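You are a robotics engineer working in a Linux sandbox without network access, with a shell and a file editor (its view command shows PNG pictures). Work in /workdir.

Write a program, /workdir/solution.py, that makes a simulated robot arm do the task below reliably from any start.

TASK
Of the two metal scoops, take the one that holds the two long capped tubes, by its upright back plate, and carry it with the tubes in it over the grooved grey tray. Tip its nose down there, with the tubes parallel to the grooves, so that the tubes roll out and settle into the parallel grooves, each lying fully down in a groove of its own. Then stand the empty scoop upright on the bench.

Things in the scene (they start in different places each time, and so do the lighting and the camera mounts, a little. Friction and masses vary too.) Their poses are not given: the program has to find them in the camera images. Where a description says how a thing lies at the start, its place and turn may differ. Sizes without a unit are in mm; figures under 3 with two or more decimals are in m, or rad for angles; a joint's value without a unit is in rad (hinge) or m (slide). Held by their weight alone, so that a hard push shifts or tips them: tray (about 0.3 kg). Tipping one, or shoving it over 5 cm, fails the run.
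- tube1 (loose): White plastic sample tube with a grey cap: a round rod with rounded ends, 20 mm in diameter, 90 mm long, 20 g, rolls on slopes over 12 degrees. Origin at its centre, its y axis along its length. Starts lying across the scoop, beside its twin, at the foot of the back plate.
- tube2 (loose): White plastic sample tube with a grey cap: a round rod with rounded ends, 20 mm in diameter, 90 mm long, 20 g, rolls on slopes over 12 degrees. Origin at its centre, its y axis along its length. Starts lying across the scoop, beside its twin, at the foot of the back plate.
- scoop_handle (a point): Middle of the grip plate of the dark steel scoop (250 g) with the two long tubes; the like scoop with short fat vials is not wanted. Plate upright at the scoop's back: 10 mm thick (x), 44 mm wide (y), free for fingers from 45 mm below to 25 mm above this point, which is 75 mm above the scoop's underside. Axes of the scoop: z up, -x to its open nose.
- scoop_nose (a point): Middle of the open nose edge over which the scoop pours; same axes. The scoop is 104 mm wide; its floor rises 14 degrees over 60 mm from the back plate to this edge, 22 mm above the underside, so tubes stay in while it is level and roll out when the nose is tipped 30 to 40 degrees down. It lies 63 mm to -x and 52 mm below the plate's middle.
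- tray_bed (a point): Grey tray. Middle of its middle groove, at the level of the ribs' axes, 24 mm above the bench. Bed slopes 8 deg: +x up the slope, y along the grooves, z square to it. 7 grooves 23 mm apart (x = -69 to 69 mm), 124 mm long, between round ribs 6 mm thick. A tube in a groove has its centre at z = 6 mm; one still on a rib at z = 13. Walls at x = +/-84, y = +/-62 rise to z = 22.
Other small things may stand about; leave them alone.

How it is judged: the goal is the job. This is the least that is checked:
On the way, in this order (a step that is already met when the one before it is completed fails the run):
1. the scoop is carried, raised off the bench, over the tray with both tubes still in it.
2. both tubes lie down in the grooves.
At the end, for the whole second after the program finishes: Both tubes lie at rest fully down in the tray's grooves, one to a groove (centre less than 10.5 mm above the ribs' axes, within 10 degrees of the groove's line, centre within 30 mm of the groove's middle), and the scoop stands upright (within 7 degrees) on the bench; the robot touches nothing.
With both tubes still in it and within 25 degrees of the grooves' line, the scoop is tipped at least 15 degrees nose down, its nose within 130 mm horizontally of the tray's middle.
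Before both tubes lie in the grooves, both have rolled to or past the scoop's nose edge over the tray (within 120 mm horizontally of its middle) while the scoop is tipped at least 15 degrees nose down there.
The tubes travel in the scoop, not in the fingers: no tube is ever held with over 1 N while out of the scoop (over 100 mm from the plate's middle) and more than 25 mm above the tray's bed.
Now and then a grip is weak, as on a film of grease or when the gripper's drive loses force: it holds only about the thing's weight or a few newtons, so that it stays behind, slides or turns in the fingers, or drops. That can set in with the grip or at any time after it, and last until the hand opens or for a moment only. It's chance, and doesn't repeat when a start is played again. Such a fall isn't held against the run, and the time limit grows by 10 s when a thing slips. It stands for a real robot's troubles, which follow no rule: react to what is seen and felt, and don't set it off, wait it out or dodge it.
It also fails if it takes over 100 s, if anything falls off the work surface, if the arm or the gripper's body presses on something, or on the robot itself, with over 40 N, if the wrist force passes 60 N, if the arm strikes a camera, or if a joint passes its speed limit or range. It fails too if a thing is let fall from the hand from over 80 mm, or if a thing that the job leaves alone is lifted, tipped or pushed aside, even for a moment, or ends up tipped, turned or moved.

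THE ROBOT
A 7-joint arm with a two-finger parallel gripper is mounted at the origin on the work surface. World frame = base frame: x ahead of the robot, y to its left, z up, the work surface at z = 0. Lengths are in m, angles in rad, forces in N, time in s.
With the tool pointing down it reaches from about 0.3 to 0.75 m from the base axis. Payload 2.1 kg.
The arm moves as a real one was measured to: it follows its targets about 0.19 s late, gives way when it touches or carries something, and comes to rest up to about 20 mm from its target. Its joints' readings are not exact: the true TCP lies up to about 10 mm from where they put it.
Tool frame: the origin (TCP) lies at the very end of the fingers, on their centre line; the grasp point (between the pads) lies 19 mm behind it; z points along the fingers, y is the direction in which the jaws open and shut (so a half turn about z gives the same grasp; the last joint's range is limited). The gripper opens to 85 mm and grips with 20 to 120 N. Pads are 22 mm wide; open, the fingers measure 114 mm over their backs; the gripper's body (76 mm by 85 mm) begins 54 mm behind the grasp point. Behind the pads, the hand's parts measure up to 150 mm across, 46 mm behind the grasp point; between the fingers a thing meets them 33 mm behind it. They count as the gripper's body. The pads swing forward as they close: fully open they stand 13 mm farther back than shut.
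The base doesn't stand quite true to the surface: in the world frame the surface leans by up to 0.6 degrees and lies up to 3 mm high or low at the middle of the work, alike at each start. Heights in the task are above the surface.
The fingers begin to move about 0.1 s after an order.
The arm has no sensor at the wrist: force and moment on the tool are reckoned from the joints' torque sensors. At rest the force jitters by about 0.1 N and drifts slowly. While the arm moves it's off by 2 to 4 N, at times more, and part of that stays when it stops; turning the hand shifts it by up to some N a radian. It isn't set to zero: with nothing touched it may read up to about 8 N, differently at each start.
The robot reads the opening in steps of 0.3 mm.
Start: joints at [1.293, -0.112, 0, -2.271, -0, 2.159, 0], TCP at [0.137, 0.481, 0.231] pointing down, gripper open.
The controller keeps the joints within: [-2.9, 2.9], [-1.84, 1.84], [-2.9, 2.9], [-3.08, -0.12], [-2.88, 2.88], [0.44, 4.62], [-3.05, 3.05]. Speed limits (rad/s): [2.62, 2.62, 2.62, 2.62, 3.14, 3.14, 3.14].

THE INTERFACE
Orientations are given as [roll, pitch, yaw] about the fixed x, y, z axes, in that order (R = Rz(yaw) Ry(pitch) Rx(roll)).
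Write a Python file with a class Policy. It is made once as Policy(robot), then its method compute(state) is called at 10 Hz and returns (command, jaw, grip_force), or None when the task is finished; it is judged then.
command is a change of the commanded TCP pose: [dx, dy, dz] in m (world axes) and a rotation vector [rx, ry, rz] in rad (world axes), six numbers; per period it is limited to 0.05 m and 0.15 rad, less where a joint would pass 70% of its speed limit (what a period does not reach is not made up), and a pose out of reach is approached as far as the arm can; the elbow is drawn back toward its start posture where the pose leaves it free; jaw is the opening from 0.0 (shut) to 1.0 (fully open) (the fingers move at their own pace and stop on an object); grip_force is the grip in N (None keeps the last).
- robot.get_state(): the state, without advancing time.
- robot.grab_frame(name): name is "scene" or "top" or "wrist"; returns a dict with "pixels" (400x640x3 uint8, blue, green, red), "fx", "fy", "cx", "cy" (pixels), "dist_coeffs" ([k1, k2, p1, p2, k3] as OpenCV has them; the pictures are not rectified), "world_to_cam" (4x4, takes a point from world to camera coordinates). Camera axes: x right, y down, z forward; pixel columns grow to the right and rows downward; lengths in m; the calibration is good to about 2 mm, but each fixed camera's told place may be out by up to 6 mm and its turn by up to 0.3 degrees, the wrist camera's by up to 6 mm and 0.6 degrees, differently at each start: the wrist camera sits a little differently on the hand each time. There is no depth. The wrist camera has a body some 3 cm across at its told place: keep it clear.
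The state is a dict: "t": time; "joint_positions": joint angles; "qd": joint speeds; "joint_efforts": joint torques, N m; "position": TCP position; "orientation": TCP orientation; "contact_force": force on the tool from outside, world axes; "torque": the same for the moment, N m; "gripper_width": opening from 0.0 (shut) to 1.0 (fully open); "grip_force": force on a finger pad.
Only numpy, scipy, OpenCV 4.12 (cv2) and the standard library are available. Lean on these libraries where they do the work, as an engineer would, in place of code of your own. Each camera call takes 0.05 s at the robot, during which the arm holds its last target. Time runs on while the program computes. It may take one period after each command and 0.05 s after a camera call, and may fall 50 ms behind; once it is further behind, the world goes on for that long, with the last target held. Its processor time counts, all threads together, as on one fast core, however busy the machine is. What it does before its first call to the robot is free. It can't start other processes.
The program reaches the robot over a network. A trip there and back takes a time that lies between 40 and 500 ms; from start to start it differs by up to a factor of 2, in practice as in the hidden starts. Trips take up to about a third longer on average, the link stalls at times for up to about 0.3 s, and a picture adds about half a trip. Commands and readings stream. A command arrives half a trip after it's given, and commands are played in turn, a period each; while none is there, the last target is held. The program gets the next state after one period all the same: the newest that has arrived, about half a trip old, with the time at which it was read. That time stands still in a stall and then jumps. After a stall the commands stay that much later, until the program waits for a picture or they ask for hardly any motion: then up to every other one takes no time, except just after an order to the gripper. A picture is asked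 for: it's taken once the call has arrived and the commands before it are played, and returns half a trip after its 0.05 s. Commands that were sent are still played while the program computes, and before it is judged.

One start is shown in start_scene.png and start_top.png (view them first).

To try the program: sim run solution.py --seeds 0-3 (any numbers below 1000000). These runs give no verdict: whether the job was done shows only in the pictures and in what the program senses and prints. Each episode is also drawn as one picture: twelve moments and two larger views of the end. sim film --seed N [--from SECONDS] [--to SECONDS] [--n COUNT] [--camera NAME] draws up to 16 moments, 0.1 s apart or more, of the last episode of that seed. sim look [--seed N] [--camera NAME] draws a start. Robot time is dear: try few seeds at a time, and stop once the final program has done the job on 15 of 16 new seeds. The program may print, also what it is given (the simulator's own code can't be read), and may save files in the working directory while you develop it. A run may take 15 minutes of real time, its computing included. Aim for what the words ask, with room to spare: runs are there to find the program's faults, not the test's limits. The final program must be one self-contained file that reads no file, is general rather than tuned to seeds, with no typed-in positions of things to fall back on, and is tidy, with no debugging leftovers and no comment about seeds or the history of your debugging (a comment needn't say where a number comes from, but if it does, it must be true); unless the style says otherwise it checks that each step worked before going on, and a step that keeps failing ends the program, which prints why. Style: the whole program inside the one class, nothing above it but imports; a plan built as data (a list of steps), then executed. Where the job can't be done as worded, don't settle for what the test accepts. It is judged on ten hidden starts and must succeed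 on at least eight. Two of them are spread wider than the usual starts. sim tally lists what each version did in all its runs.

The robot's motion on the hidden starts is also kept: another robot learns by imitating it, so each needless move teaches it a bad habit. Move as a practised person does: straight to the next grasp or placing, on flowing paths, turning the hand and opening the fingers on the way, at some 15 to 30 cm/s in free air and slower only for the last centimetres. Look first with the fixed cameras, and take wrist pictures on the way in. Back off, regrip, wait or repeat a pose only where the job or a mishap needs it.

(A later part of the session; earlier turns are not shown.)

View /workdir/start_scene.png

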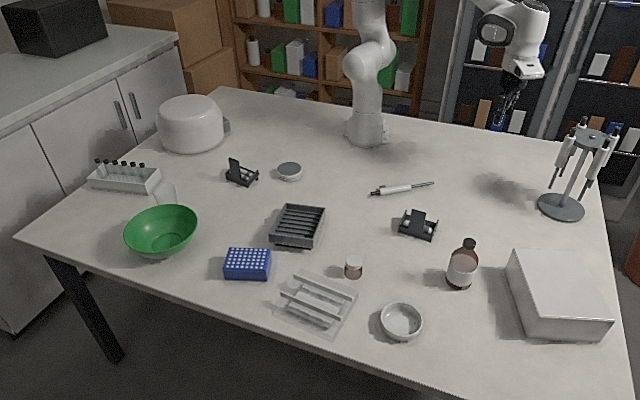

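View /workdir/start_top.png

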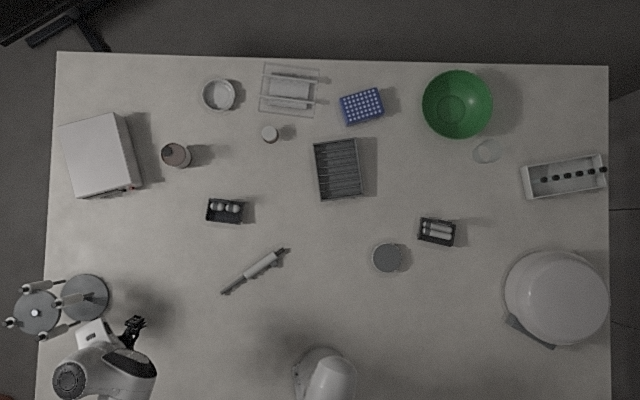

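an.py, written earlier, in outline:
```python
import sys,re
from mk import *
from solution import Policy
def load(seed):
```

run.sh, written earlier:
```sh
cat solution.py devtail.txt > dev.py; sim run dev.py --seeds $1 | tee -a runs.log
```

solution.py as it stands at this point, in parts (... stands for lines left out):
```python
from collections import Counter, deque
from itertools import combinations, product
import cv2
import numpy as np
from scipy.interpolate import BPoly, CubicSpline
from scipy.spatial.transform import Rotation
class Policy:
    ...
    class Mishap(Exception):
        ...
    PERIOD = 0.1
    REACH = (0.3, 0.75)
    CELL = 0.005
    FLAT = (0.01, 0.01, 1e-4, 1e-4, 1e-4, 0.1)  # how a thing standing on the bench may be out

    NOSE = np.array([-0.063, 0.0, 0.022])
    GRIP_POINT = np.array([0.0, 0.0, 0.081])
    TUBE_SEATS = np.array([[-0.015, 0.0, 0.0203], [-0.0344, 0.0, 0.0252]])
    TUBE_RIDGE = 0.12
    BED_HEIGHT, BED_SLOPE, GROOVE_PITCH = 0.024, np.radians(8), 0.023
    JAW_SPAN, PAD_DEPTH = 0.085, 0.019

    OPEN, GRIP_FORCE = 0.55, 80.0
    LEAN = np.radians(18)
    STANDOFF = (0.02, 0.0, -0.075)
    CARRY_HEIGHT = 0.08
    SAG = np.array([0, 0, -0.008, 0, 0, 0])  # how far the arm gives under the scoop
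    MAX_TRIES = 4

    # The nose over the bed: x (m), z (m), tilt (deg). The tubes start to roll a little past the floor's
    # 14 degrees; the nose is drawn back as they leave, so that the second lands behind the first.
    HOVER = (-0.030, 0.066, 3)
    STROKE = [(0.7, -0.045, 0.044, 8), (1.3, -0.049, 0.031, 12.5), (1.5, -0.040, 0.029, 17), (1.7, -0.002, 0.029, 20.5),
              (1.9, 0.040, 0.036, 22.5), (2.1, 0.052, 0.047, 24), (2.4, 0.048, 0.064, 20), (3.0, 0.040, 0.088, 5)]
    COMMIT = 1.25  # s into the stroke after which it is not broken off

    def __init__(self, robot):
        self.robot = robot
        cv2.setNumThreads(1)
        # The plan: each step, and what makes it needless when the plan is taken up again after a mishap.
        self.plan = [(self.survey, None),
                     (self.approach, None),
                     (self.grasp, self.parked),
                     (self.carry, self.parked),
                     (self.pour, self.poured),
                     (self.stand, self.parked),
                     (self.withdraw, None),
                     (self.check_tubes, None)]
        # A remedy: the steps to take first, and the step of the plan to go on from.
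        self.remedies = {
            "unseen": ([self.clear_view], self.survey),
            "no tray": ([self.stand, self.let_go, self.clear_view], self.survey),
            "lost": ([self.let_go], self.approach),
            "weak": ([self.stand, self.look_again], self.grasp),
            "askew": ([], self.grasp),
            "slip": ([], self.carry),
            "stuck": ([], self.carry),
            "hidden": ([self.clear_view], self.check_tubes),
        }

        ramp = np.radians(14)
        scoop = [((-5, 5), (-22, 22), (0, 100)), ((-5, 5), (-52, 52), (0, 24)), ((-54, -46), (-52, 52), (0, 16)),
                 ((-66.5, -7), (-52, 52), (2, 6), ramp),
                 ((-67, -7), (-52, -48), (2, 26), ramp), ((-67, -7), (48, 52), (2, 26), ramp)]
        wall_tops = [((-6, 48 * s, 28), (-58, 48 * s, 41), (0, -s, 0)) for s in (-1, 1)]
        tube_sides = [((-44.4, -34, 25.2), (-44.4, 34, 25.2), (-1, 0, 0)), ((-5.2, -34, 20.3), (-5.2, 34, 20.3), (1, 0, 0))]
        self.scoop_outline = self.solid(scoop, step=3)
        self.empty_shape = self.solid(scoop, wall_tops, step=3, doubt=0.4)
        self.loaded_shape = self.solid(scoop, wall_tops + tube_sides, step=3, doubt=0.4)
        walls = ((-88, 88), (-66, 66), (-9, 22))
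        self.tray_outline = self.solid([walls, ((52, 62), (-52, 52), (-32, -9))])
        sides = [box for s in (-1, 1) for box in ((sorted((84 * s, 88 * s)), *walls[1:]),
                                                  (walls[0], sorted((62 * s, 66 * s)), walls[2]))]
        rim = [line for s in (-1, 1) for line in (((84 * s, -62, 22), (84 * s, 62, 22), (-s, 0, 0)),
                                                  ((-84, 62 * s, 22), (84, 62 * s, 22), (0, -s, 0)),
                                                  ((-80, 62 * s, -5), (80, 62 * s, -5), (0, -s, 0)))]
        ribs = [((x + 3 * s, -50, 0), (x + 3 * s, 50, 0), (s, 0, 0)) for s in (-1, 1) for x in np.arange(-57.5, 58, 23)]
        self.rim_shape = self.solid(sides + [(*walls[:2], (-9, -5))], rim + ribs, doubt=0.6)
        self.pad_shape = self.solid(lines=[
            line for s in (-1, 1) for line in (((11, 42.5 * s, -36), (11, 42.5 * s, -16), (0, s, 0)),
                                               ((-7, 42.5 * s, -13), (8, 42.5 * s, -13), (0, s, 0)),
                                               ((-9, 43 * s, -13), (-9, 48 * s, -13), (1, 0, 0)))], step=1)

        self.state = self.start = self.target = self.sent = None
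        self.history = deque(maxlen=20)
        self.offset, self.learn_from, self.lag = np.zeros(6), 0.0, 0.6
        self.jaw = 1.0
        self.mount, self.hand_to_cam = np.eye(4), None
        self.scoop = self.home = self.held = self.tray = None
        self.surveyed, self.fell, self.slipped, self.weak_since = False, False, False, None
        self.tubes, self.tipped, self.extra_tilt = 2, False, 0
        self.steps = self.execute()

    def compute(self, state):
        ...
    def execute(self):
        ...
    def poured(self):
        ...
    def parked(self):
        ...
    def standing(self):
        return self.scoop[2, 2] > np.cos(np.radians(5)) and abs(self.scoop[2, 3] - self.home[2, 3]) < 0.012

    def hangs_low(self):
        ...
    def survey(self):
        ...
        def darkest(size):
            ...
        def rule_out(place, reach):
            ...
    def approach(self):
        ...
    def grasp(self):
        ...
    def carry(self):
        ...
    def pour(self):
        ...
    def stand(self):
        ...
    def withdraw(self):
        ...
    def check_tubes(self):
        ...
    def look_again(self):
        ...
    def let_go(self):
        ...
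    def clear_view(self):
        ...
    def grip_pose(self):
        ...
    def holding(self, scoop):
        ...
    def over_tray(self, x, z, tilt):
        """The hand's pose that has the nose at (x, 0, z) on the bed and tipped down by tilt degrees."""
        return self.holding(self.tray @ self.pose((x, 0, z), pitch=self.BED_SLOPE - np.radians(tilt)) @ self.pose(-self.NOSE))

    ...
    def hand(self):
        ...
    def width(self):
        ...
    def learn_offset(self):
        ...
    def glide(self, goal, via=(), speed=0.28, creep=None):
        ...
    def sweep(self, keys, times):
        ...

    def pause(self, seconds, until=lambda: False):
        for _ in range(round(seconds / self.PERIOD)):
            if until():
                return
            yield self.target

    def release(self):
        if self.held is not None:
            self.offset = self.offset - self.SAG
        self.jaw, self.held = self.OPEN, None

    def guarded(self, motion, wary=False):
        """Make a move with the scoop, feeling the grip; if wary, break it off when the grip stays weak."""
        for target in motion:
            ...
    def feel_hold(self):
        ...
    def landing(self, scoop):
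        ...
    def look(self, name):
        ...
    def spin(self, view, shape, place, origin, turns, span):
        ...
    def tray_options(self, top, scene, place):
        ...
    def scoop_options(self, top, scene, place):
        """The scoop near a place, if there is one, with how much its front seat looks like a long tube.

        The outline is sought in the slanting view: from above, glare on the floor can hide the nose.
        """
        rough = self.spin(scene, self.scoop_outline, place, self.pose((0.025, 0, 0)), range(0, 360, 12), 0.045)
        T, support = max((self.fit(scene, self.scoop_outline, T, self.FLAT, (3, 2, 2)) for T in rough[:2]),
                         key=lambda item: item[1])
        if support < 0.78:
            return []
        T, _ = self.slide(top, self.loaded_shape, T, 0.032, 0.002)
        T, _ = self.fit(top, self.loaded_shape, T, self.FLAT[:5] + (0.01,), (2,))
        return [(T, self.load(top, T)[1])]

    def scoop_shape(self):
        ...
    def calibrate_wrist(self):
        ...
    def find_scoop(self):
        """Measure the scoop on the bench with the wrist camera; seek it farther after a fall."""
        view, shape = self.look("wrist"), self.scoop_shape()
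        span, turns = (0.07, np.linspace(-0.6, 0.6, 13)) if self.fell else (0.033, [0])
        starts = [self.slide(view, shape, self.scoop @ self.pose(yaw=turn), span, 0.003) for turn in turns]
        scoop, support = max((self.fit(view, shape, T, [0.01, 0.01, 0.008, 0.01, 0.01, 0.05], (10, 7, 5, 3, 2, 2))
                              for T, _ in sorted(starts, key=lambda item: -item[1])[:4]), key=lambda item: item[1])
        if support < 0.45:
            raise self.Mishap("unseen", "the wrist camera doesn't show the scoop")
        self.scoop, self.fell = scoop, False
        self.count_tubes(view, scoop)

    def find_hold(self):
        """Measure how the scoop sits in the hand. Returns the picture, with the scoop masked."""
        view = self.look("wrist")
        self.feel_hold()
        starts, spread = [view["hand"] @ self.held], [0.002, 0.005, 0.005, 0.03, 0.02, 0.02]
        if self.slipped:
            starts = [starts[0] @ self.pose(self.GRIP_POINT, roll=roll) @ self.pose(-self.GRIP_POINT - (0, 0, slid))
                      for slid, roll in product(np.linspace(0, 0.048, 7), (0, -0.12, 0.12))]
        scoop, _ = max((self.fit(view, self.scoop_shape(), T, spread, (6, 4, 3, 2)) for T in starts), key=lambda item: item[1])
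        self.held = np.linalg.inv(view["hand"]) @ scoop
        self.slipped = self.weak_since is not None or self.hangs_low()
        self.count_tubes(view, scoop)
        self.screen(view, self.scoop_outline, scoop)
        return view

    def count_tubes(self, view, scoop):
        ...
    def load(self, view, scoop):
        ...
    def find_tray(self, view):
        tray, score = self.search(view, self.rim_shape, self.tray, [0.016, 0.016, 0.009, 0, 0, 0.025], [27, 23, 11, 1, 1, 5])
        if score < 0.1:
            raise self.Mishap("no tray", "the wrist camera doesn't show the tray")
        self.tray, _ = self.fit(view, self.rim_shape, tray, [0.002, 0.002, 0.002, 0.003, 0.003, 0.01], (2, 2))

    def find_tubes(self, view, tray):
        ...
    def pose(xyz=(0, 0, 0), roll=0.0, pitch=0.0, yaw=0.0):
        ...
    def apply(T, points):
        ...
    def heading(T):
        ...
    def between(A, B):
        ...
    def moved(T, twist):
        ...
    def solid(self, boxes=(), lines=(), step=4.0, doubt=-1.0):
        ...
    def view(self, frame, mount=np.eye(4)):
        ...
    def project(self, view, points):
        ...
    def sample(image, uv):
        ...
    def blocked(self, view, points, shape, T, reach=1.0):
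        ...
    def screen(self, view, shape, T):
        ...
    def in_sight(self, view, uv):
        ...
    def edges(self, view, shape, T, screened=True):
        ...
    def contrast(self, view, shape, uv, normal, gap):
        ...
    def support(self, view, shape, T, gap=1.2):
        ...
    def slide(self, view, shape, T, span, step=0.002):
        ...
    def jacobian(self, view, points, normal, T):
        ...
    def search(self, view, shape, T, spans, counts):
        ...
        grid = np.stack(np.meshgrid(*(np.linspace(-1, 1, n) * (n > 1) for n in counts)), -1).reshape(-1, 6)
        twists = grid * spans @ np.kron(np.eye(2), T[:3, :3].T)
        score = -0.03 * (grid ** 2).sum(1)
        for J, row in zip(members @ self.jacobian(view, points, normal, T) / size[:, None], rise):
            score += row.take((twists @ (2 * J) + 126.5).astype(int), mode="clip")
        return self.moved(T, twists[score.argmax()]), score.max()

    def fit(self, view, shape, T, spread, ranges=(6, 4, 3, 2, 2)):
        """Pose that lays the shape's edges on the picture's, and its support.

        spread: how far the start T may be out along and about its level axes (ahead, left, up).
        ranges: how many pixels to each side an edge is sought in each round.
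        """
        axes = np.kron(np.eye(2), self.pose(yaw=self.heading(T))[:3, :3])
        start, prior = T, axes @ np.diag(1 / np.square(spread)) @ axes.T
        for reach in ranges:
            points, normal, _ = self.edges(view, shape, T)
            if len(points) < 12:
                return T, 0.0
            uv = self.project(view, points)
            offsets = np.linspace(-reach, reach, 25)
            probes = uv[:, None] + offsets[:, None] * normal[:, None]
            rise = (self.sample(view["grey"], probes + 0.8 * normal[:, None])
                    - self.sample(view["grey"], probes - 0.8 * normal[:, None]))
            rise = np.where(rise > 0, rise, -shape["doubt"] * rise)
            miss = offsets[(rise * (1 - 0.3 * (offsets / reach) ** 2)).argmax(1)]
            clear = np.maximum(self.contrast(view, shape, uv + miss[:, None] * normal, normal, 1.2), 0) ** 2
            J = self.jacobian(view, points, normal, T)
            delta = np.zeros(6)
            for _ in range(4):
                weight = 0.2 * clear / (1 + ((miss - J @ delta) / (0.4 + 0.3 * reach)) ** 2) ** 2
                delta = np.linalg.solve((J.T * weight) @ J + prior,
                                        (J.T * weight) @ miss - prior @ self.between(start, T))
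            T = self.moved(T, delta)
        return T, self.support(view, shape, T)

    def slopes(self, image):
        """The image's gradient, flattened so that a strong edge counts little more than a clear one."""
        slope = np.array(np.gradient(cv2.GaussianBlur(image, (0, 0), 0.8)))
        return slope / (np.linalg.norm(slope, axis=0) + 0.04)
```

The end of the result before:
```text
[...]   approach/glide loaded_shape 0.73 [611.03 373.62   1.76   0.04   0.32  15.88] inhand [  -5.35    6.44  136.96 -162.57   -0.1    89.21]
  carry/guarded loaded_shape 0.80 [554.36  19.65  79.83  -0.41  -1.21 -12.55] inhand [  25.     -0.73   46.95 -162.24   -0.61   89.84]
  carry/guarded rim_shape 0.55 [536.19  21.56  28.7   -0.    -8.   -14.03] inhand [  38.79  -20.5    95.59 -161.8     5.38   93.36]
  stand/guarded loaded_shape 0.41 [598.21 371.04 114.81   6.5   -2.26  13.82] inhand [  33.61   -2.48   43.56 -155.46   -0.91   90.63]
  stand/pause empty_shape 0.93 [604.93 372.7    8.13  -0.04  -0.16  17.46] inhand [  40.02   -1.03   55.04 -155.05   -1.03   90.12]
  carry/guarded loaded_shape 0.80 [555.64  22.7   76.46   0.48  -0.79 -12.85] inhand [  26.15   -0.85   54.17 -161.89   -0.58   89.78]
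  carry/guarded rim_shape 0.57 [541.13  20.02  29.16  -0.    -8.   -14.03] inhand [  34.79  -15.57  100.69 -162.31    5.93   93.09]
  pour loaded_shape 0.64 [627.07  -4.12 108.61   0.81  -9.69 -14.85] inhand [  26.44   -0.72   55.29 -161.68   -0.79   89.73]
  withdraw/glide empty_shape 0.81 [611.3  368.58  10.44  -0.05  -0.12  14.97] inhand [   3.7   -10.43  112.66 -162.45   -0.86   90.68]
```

```bash
cd /workdir && cp a.png b.png; cat > t13.py <<'E'
from an import *
for seed in [5,6,7,8,9,10,11,12,13,14,15,16,17,18,19]:
    L,F,fits=load(seed);out=[]
    W=[i for i,f in enumerate(F) if f[0]=='wrist' and f[1]>0]
    for fi in (W[0],W[-1]):
        v=getview(L,F,fits,fi);x=max((x for x in fits if x[0]==fi),key=lambda x:x[4]);sh=getattr(s,x[1]);r=[]
        for z in(-.004,.002,.008,.014):
            T=x[2].copy();T[2,3]=z;T,_=s.slide(v,sh,T,.018,.003);T,q=s.fit(v,sh,T,[0.01, 0.01, 0.008, 0.01, 0.01, 0.05], (10, 7, 5, 3, 2, 2));r.append('%4.1f/%.2f'%(T[2,3]*1e3,q))
        out.append('%4.1f/%.2f | '%(x[3][2,3]*1e3,x[4])+' '.join(r))
    fi=[i for i in W if L[F[i][1]-1]['step'].startswith('carry')][0];v=getview(L,F,fits,fi);H=L[F[fi][1]-1]['held'];r=[]
    for z in(-.008,0,.008):
        T,q=s.fit(v,s.loaded_shape,v['hand']@H@s.pose((0,0,-z)),[0.002, 0.005, 0.005, 0.03, 0.02, 0.02],(6,4,3,2));r.append('%.0f/%.2f'%(s.apply(np.linalg.inv(T)@v['hand'],(0,0,-.019))[2]*1e3,q))
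    print(seed,*out,' '.join(r),sep='   ')
E
python3 t13.py
```

View /workdir/b.png

```text
5    6.7/0.88 |  6.6/0.87  6.7/0.87  6.8/0.87  7.0/0.88    6.1/0.85 | -4.4/0.75  3.0/0.71  6.2/0.84  7.7/0.76   80/0.81 81/0.81 82/0.76
6    9.1/0.89 |  9.0/0.89  9.1/0.89  9.2/0.89  9.3/0.89    7.6/0.71 | -15.9/0.72  7.4/0.71  7.6/0.71  7.7/0.71   79/0.54 81/0.53 82/0.53
7    2.5/0.84 |  2.4/0.83  2.5/0.83  2.6/0.84  2.7/0.84    2.0/0.73 |  1.7/0.74  1.9/0.73  2.1/0.72 17.0/0.65   75/0.61 83/0.70 85/0.70
8    6.7/0.95 |  6.7/0.95  6.8/0.95  6.9/0.95  7.0/0.95    6.2/0.75 |  5.9/0.75 -10.1/0.74  6.2/0.75  6.3/0.75   78/0.80 79/0.81 84/0.65
9   11.8/0.85 | 11.7/0.85  3.2/0.71 11.8/0.82 12.4/0.72   11.9/0.76 |  3.7/0.56  4.1/0.56 11.9/0.76 11.9/0.76   82/0.67 83/0.68 84/0.68
10    3.3/0.86 |  3.2/0.86  3.4/0.86  3.5/0.86  3.7/0.86    3.0/0.80 |  2.6/0.79  2.8/0.80  3.1/0.80  3.3/0.81   74/0.38 88/0.61 89/0.66
11    6.9/0.85 |  6.8/0.85  7.0/0.85  7.1/0.85  7.3/0.85    7.5/0.88 |  7.3/0.89  7.5/0.88  7.6/0.88  7.7/0.88   82/0.62 83/0.61 84/0.64
12    3.6/0.85 |  3.5/0.85  3.7/0.85  3.8/0.85  3.8/0.85    3.3/0.84 |  3.1/0.84  3.3/0.84  3.4/0.84  3.6/0.84   80/0.40 86/0.63 86/0.64
13    5.6/0.85 |  5.6/0.85  5.6/0.85  5.8/0.85  5.8/0.86    4.8/0.90 |  4.7/0.90  4.8/0.90  4.8/0.90  4.9/0.90   72/0.62 80/0.69 81/0.66
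14    1.9/0.59 | 10.8/0.65 10.9/0.65 11.0/0.65 11.1/0.65   -1.7/0.53 | -2.0/0.53 10.2/0.76 10.3/0.77 10.4/0.76   73/0.72 74/0.72 80/0.59
15    5.9/0.79 |  5.8/0.79  5.9/0.79  6.0/0.79  6.1/0.79   -2.0/0.77 | -2.4/0.76  6.3/0.78 -2.0/0.77  6.7/0.88   79/0.63 80/0.66 82/0.61
16    3.0/0.82 |  2.9/0.82  3.1/0.82  3.1/0.82  3.2/0.82    3.7/0.76 |  3.5/0.76  3.7/0.76  3.8/0.76 15.6/0.44   83/0.64 84/0.66 84/0.67
Traceback (most recent call last):
  File "/workdir/t13.py", line 10, in <module>
    fi=[i for i in W if L[F[i][1]-1]['step'].startswith('carry')][0];v=getview(L,F,fits,fi);H=L[F[fi][1]-1]['held'];r=[]
       ~~~~~~~~~~~~~~~~~~~~~~~~~~~~~~~~~~~~~~~~~~~~~~~~~~~~~~~~~~^^^
IndexError: list index out of range
```

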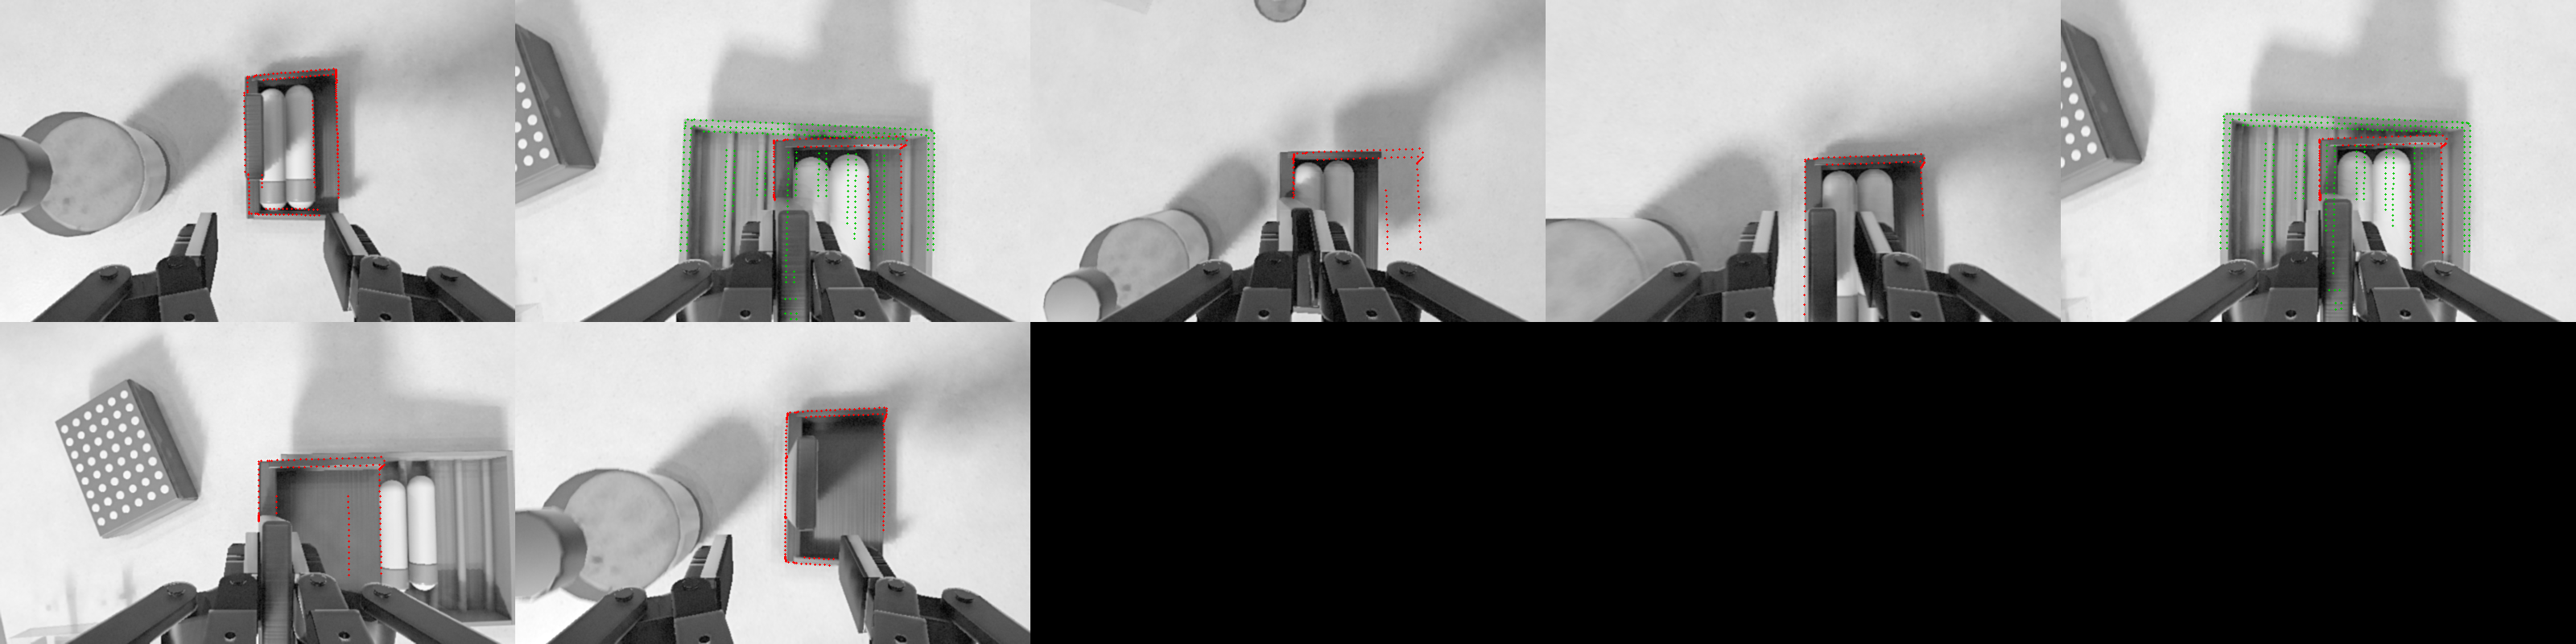

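```bash
cd /workdir && python3 - <<'E'
t=open('solution.py').read()
def rep(a,b):
    global t
    assert t.count(a)==1,a
    t=t.replace(a,b)
def block(a,b,new):
    global t
    i=t.index(a);j=t.index(b,i);t=t[:i]+new+t[j:]
block("        span, turns = (0.07","        if support < 0.45",'''        if self.fell:
            span, changes = 0.07, [self.pose(yaw=turn) for turn in np.linspace(-0.6, 0.6, 13)]
        else:
            span, changes = 0.033, [self.pose((0, 0, z)) for z in (-0.003, 0.004, 0.011)]
        starts = sorted((self.slide(view, shape, self.scoop @ T, span, 0.003) for T in changes), key=lambda item: -item[1])
        scoop, support = self.best_fit(view, shape, [T for T, _ in starts[:4]],
                                       [0.01, 0.01, 0.008, 0.01, 0.01, 0.05], (10, 7, 5, 3, 2, 2))
''')
block("        starts, spread = [view[\"hand\"] @ self.held]","        self.held = np.linalg.inv(view",'''        slides, rolls = (np.linspace(-0.008, 0.056, 9), (0, -0.12, 0.12)) if self.slipped else ((-0.007, 0, 0.007), (0,))
        starts = [view["hand"] @ self.held @ self.pose(self.GRIP_POINT, roll=roll) @ self.pose(-self.GRIP_POINT - (0, 0, z))
                  for z, roll in product(slides, rolls)]
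        scoop, _ = self.best_fit(view, self.scoop_shape(), starts, [0.002, 0.005, 0.005, 0.03, 0.02, 0.02], (6, 4, 3, 2))
''')
block("        T, support = max((self.fit(scene","        if support < 0.78",'''        T, support = self.best_fit(scene, self.scoop_outline, rough[:2], self.FLAT, (3, 2, 2))
''')
rep("    def slopes(self","""    def best_fit(self, view, shape, starts, spread, ranges):
        return max((self.fit(view, shape, T, spread, ranges) for T in starts), key=lambda item: item[1])

    def slopes(self""")
rep("spread, ranges=(6, 4, 3, 2, 2)):","spread, ranges):")
rep("self.home[2, 3]) < 0.012","self.home[2, 3]) < 0.018")
rep("        return self.holding(self.tray @ self.pose((x, 0, z), pitch=self.BED_SLOPE - np.radians(tilt)) @ self.pose(-self.NOSE))","        nose = self.tray @ self.pose((x, 0, z), pitch=self.BED_SLOPE - np.radians(tilt))\n        return self.holding(nose @ self.pose(-self.NOSE))")
rep("        tray, score = self.search(view, self.rim_shape, self.tray, [0.016, 0.016, 0.009, 0, 0, 0.025], [27, 23, 11, 1, 1, 5])","        tray, score = self.search(view, self.rim_shape, self.tray,\n                                  [0.016, 0.016, 0.009, 0, 0, 0.025], [27, 23, 11, 1, 1, 5])")
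rep("    # The nose over the bed: x (m), z (m), tilt (deg). The tubes start to roll a little past the floor's\n    # 14 degrees; the nose is drawn back as they leave, so that the second lands behind the first.\n","    # The nose over the bed: x (m), z (m), tilt (deg); in the stroke, after a time (s). The tubes start to roll a\n    # little past the floor's 14 degrees; the nose is drawn back as they leave, so the second lands behind the first.\n")
rep("    TUBE_RIDGE = 0.12\n","    TUBE_RIDGE = 0.12  # least contrast (log brightness) between a tube's back and the creases beside it\n")
rep("    STANDOFF = (0.02, 0.0, -0.075)\n","    STANDOFF = (0.02, 0.0, -0.075)  # from the grip, in tool axes: the wrist camera sees the scoop past the fingers\n")
rep("    def release(self):\n","    def release(self):\n        \"\"\"Open the fingers.\"\"\"\n") if 0 else None
rep("        self.state = self.start = self.target = self.sent = None\n","        # target: where the hand should be; sent: the pose commanded for that, given the arm's offset.\n        self.state = self.start = self.target = self.sent = None\n")
rep("        self.scoop = self.home = self.held = self.tray = None\n","        # home: where the scoop is to stand; held: its pose in the hand, or None.\n        self.scoop = self.home = self.held = self.tray = None\n")
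open('solution.py','w').write(t)
E
cat > ends.py <<'E'
import cv2,glob,os,sys,numpy as np
ims=[]
for s in sys.argv[1:]:
    im=cv2.imread(max(glob.glob(f'pics/film_*_{s}.png'),key=os.path.getmtime))[675:,600:][110:340,80:520]
    im=cv2.resize((255*(im/255.)**.7).astype('u1'),None,fx=2,fy=2,interpolation=cv2.INTER_CUBIC);cv2.putText(im,s,(5,25),0,.9,(0,255,255),2);ims.append(im)
ims+=[ims[0]*0]*(len(ims)%2)
cv2.imwrite('b.png',np.vstack([np.hstack(ims[i:i+2]) for i in range(0,len(ims),2)]))
E
sh run.sh 200-205 | grep -v drawn; python3 ends.py 200 201 202 203 204 205; python3 an.py n 200 201 202 203 204 205 | cut -c1-150; for s in 200 201 202 203 204 205; do python3 an.py t $s | grep "pour" | sed -n 18,28p | cut -c1-70 | awk 'NR%2'; echo; done
```

View /workdir/b.png

```text
seed 200: ran (19.93 s, 0.99 s of it while the program computed)
  peaks (forces smoothed over 0.04 s; joint_speed as a share of its limit): {'wrist_N': 5.03, 'joint_speed': 0.28}
  printed:
    Done: the tubes lie in the tray, 3 groove(s) apart, and the scoop stands on the bench.
    LOG 38290
seed 201: ran (20.93 s, 0.91 s of it while the program computed)
  peaks (forces smoothed over 0.04 s; joint_speed as a share of its limit): {'wrist_N': 6.11, 'joint_speed': 0.29}
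  printed:
    Done: the tubes lie in the tray, 1 groove(s) apart, and the scoop stands on the bench.
    LOG 77825
seed 202: ran (20.97 s, 1.17 s of it while the program computed)
  peaks (forces smoothed over 0.04 s; joint_speed as a share of its limit): {'wrist_N': 9.61, 'joint_speed': 0.32}
  printed:
    19.5 s, check_tubes: a tube doesn't lie down in a groove
    Giving up: a tube doesn't lie down in a groove
    LOG 05653
seed 203: ran (30.11 s, 1.72 s of it while the program computed)
  peaks (forces smoothed over 0.04 s; joint_speed as a share of its limit): {'wrist_N': 4.22, 'joint_speed': 0.26}
  printed:
    20.0 s, withdraw: the wrist camera doesn't show the scoop
    Done: the tubes lie in the tray, 1 groove(s) apart, and the scoop stands on the bench.
    LOG 87377
seed 204: ran (18.87 s, 0.97 s of it while the program computed)
  peaks (forces smoothed over 0.04 s; joint_speed as a share of its limit): {'wrist_N': 3.74, 'joint_speed': 0.27}
  printed:
    Done: the tubes lie in the tray, 1 groove(s) apart, and the scoop stands on the bench.
    LOG 49731
seed 205: ran (21.27 s, 0.94 s of it while the program computed)
  peaks (forces smoothed over 0.04 s; joint_speed as a share of its limit): {'wrist_N': 3.96, 'joint_speed': 0.26}
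  printed:
    Done: the tubes lie in the tray, 1 groove(s) apart, and the scoop stands on the bench.
    LOG 18120
6 run
seed 200 lag 0.6078
  approach/glide loaded_shape 0.79 [568.4  308.87   9.43  -0.07  -0.92   4.78] inhand [   5.59   28.38  129.68 -162.74    1.96   87.61]
  carry/guarded loaded_shape 0.85 [626.12 -73.98  84.97   0.79  -2.71 -10.66] inhand [  22.3    -0.16   57.57 -161.63    0.17   89.63]
  carry/guarded rim_shape 0.54 [610.   -75.69  28.32  -0.11  -7.99 -10.18] inhand [  34.61  -18.26  112.28 -162.43    5.35   90.78]
  pour loaded_shape 0.82 [695.77 -92.3  109.53   0.55  -9.68 -11.4 ] inhand [  22.65    0.14   57.68 -161.07    0.24   89.71]
  withdraw/glide empty_shape 0.82 [565.87 302.51   9.42   0.    -0.04   5.33] inhand [   5.39  -12.39  124.61 -161.71   -1.04   88.96]
seed 201 lag 0.7689333333333332
  approach/glide loaded_shape 0.83 [536.73 244.98   6.85   0.01  -0.5   -6.15] inhand [   0.99   21.06  137.81 -162.56    1.     89.51]
  carry/guarded loaded_shape 0.66 [ 515.77 -102.66   74.63   -0.39   -1.98    1.57] inhand [  23.46   -1.38   60.4  -162.69   -0.07   89.71]
  carry/guarded rim_shape 0.54 [ 490.92 -108.7    26.27   -0.09   -8.      3.09] inhand [  32.65  -28.15  107.22 -162.24    6.13   90.1 ]
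  pour loaded_shape 0.67 [ 579.93 -102.59  109.65    0.35   -9.71    1.46] inhand [  22.85   -1.26   57.59 -162.59   -0.34   90.04]
  withdraw/glide empty_shape 0.72 [532.28 234.88  -7.28  -0.01   0.31  -6.93] inhand [   1.13  -13.04  136.48 -162.48   -1.25   89.97]
seed 202 lag 0.6910666666666667
  approach/glide loaded_shape 0.89 [ 502.07 -328.34    2.19    0.29    0.02   19.76] inhand [  -7.58   10.27  141.14 -162.1     0.28   89.97]
  carry/guarded loaded_shape 0.78 [509.5  -99.87  71.1    0.87  -3.36   8.08] inhand [  22.81   -0.28   57.74 -161.91    0.22   90.14]
  carry/guarded rim_shape 0.62 [477.39 -96.29  27.34  -0.1   -8.     7.04] inhand [  42.98  -33.89   95.46 -162.89    4.34   92.5 ]
  pour loaded_shape 0.66 [566.51 -85.32 112.59  -0.02  -9.77   5.91] inhand [  22.03   -0.38   53.04 -161.75    0.12   90.07]
  withdraw/glide empty_shape 0.85 [ 502.51 -326.64    2.5     0.02    0.03   20.42] inhand [  30.39  -15.17  111.67 -160.85   -0.99   90.58]
seed 203 lag 0.7744000000000002
  approach/glide loaded_shape 0.84 [423.35 275.95   7.45   0.09  -0.61 -15.08] inhand [   2.3    23.55  126.7  -161.88    2.01   87.51]
  carry/guarded loaded_shape 0.59 [ 542.47 -137.57   81.22    0.4    -2.68   -9.52] inhand [  24.61   -0.45   59.42 -162.08   -0.14   89.92]
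  carry/guarded rim_shape 0.54 [ 531.92 -145.18   26.99   -0.11   -8.     -8.86] inhand [  31.95  -12.27  113.43 -162.49    5.12   90.9 ]
  pour loaded_shape 0.63 [ 619.86 -157.94  107.95   -0.09   -9.07   -9.98] inhand [  24.31   -0.42   59.02 -162.41   -0.53   89.84]
  withdraw/glide empty_shape 0.39 [418.65 268.25  17.87   0.02   0.02 -16.09] inhand [  -3.18   -5.24  112.55 -162.64   -0.99   90.29]
  approach/glide empty_shape 0.82 [416.4  270.53   6.61   0.07  -0.6  -15.86] inhand [   8.94   26.05  138.37 -163.08    1.87   87.29]
  withdraw/glide empty_shape 0.83 [416.72 270.28   7.63   0.19  -0.77 -15.71] inhand [  -2.39    9.34  139.4  -162.6     0.64   88.5 ]
seed 204 lag 0.6522000000000001
  approach/glide loaded_shape 0.95 [584.33 234.67   8.58   0.13  -0.74 -20.37] inhand [   4.63    8.61  121.69 -162.32    0.93   88.3 ]
  carry/guarded loaded_shape 0.85 [590.79   8.67  76.68  -0.05  -1.9   -9.92] inhand [  23.67   -0.89   59.39 -161.99    0.08   89.24]
  carry/guarded rim_shape 0.61 [561.75  16.89  21.47  -0.1   -8.    -8.92] inhand [  42.99  -32.91  109.99 -161.9     6.19   90.2 ]
  pour loaded_shape 0.67 [648.27   0.84 101.22  -0.24  -9.6   -9.75] inhand [  23.65   -0.93   59.66 -162.33   -0.07   89.15]
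  withdraw/glide empty_shape 0.72 [584.11 231.68   5.42   0.01  -0.05 -18.59] inhand [   5.95   -7.48  127.6  -162.78   -0.18   87.74]
seed 205 lag 0.7856000000000001
  approach/glide loaded_shape 0.84 [614.57 184.79   7.59   0.24  -0.63 -14.44] inhand [  -2.27   15.46  130.22 -162.33    0.82   88.39]
  carry/guarded loaded_shape 0.71 [ 578.07 -108.08   74.39   -0.08   -1.98  -11.55] inhand [  23.55   -1.01   57.   -161.98   -0.11   89.94]
  carry/guarded rim_shape 0.63 [ 556.46 -102.96   27.45   -0.09   -8.    -10.3 ] inhand [  38.51  -24.91  100.6  -161.85    6.01   90.64]
  pour loaded_shape 0.64 [ 641.81 -118.37  109.29   -0.14   -9.57  -11.39] inhand [  23.66   -0.94   57.37 -162.49   -0.28   89.79]
  withdraw/glide empty_shape 0.75 [612.65 179.74   6.79  -0.1    0.55 -14.92] inhand [   4.23   -8.15  123.84 -162.61   -1.2    90.11]
84 11.38 pour [-45.7  -1.8  27.2  -0.4  -3.1   0.9] [  2.   -0.2 -13. 
86 11.57 pour [-40.7  -1.2  26.   -0.4  -7.    0.7] [  3.1  -0.3 -13.6
88 11.78 pour [-25.1  -0.5  28.2   0.4 -10.8   0.2] [  3.2  -0.5 -13.6
90 11.97 pour [  3.7   0.7  39.5   0.5 -13.3   0.2] [  3.1  -0.4 -12.2
92 12.18 pour [ 35.5   0.7  51.3   0.4 -15.9   0.2] [ 0.5  0.3 -9.2] [
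94 12.38 pour [ 42.7   1.7  56.9   0.6 -16.5  -0.4] [-2.3  1.  -9.4] [

84 12.12 pour [-51.4  -2.3  33.    0.2  -1.6   1.3] [  1.1  -1.  -11.2
86 12.32 pour [-47.6  -2.5  29.7  -0.2  -5.1   1.2] [  1.5  -1.1 -11.3
88 12.48 pour [-39.9  -2.   28.5  -0.2  -8.7   0.9] [  1.9  -1.4 -11.5
90 12.72 pour [ -8.3   1.9  37.1   0.1 -12.8   0.5] [  1.5  -0.9 -10.1
92 12.91 pour [ 28.2   2.7  47.   -0.1 -15.3   0.6] [ 0.4 -0.5 -8.1] [
94 13.06 pour [ 42.5   4.   51.9   0.  -16.4   0.1] [-2.   0.3 -7. ] [

92 12.74 pour [-50.3  -2.5  34.1  -0.3  -1.9   0.2] [  0.    1.1 -13.8
94 12.92 pour [-46.9  -3.1  31.1  -0.5  -5.1   0.4] [  0.8   0.7 -13.6
96 13.11 pour [-36.4  -2.2  30.3  -0.4  -9.3   0.3] [  1.2   0.4 -13.4
98 13.35 pour [  0.4   0.3  40.7  -0.6 -13.    0.4] [  0.7   0.7 -11.8
100 13.55 pour [ 34.7  -1.   50.   -0.9 -15.3   0.6] [-0.8  0.7 -9.4] 
102 13.72 pour [ 44.2   1.4  54.   -0.1 -16.2  -0.8] [-3.4  0.3 -9.2] 

85 12.60 pour [-47.4  -4.1  33.8   0.1  -0.4   1.4] [-2.8  0.4 -8.7] [
87 12.83 pour [-44.   -3.5  27.4  -0.4  -3.1   1.2] [-1.6  0.1 -9.4] [
89 13.05 pour [-35.7  -0.9  23.7  -0.6  -7.8   1. ] [  0.3   0.  -10.6
91 13.25 pour [-16.3   2.1  28.    0.2 -11.2   0.4] [  0.4   0.4 -10.7
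93 13.47 pour [ 24.3   0.   42.1   0.  -14.4   0.3] [-0.6  0.6 -9. ] [
95 13.66 pour [ 44.    1.4  50.    0.2 -16.1  -0.1] [-3.2  1.1 -7.9] [

80 11.06 pour [-50.2  -3.5  34.6  -0.1  -1.7   0.9] [  2.7  -0.9 -12.6
82 11.26 pour [-46.2  -2.3  31.3  -0.4  -5.1   0.8] [  3.4  -1.1 -12.3
84 11.45 pour [-35.4  -0.5  30.1  -0.2  -9.3   0.7] [  3.7  -1.  -12.2
86 11.66 pour [ -9.6   0.6  37.7   0.5 -12.2   0.1] [  3.2  -0.8 -11.3
88 11.85 pour [ 25.6   2.1  48.6   0.7 -14.9  -0.5] [ 2.2 -0.4 -7.9] [
90 12.04 pour [ 40.1   3.7  54.9   0.9 -16.1  -0.6] [-1.1  0.6 -6. ] [

86 12.57 pour [-51.4  -3.   34.5  -0.   -1.1   1.2] [  2.   -0.3 -12.6
88 12.72 pour [-49.6  -2.3  32.5  -0.2  -2.8   1.1] [  2.3  -0.4 -12.5
90 12.97 pour [-41.1   0.2  29.3  -0.4  -8.    0.9] [  3.1  -0.2 -12.5
92 13.18 pour [-19.9   2.9  33.9   0.5 -11.6   0.3] [  3.1   0.4 -11.7
94 13.34 pour [ 12.7   0.1  44.4   0.3 -14.1   0.2] [  2.3   0.5 -10.1
96 13.53 pour [ 37.6  -1.4  52.4   0.  -16.    0.3] [-0.9  0.6 -8.4] [
```

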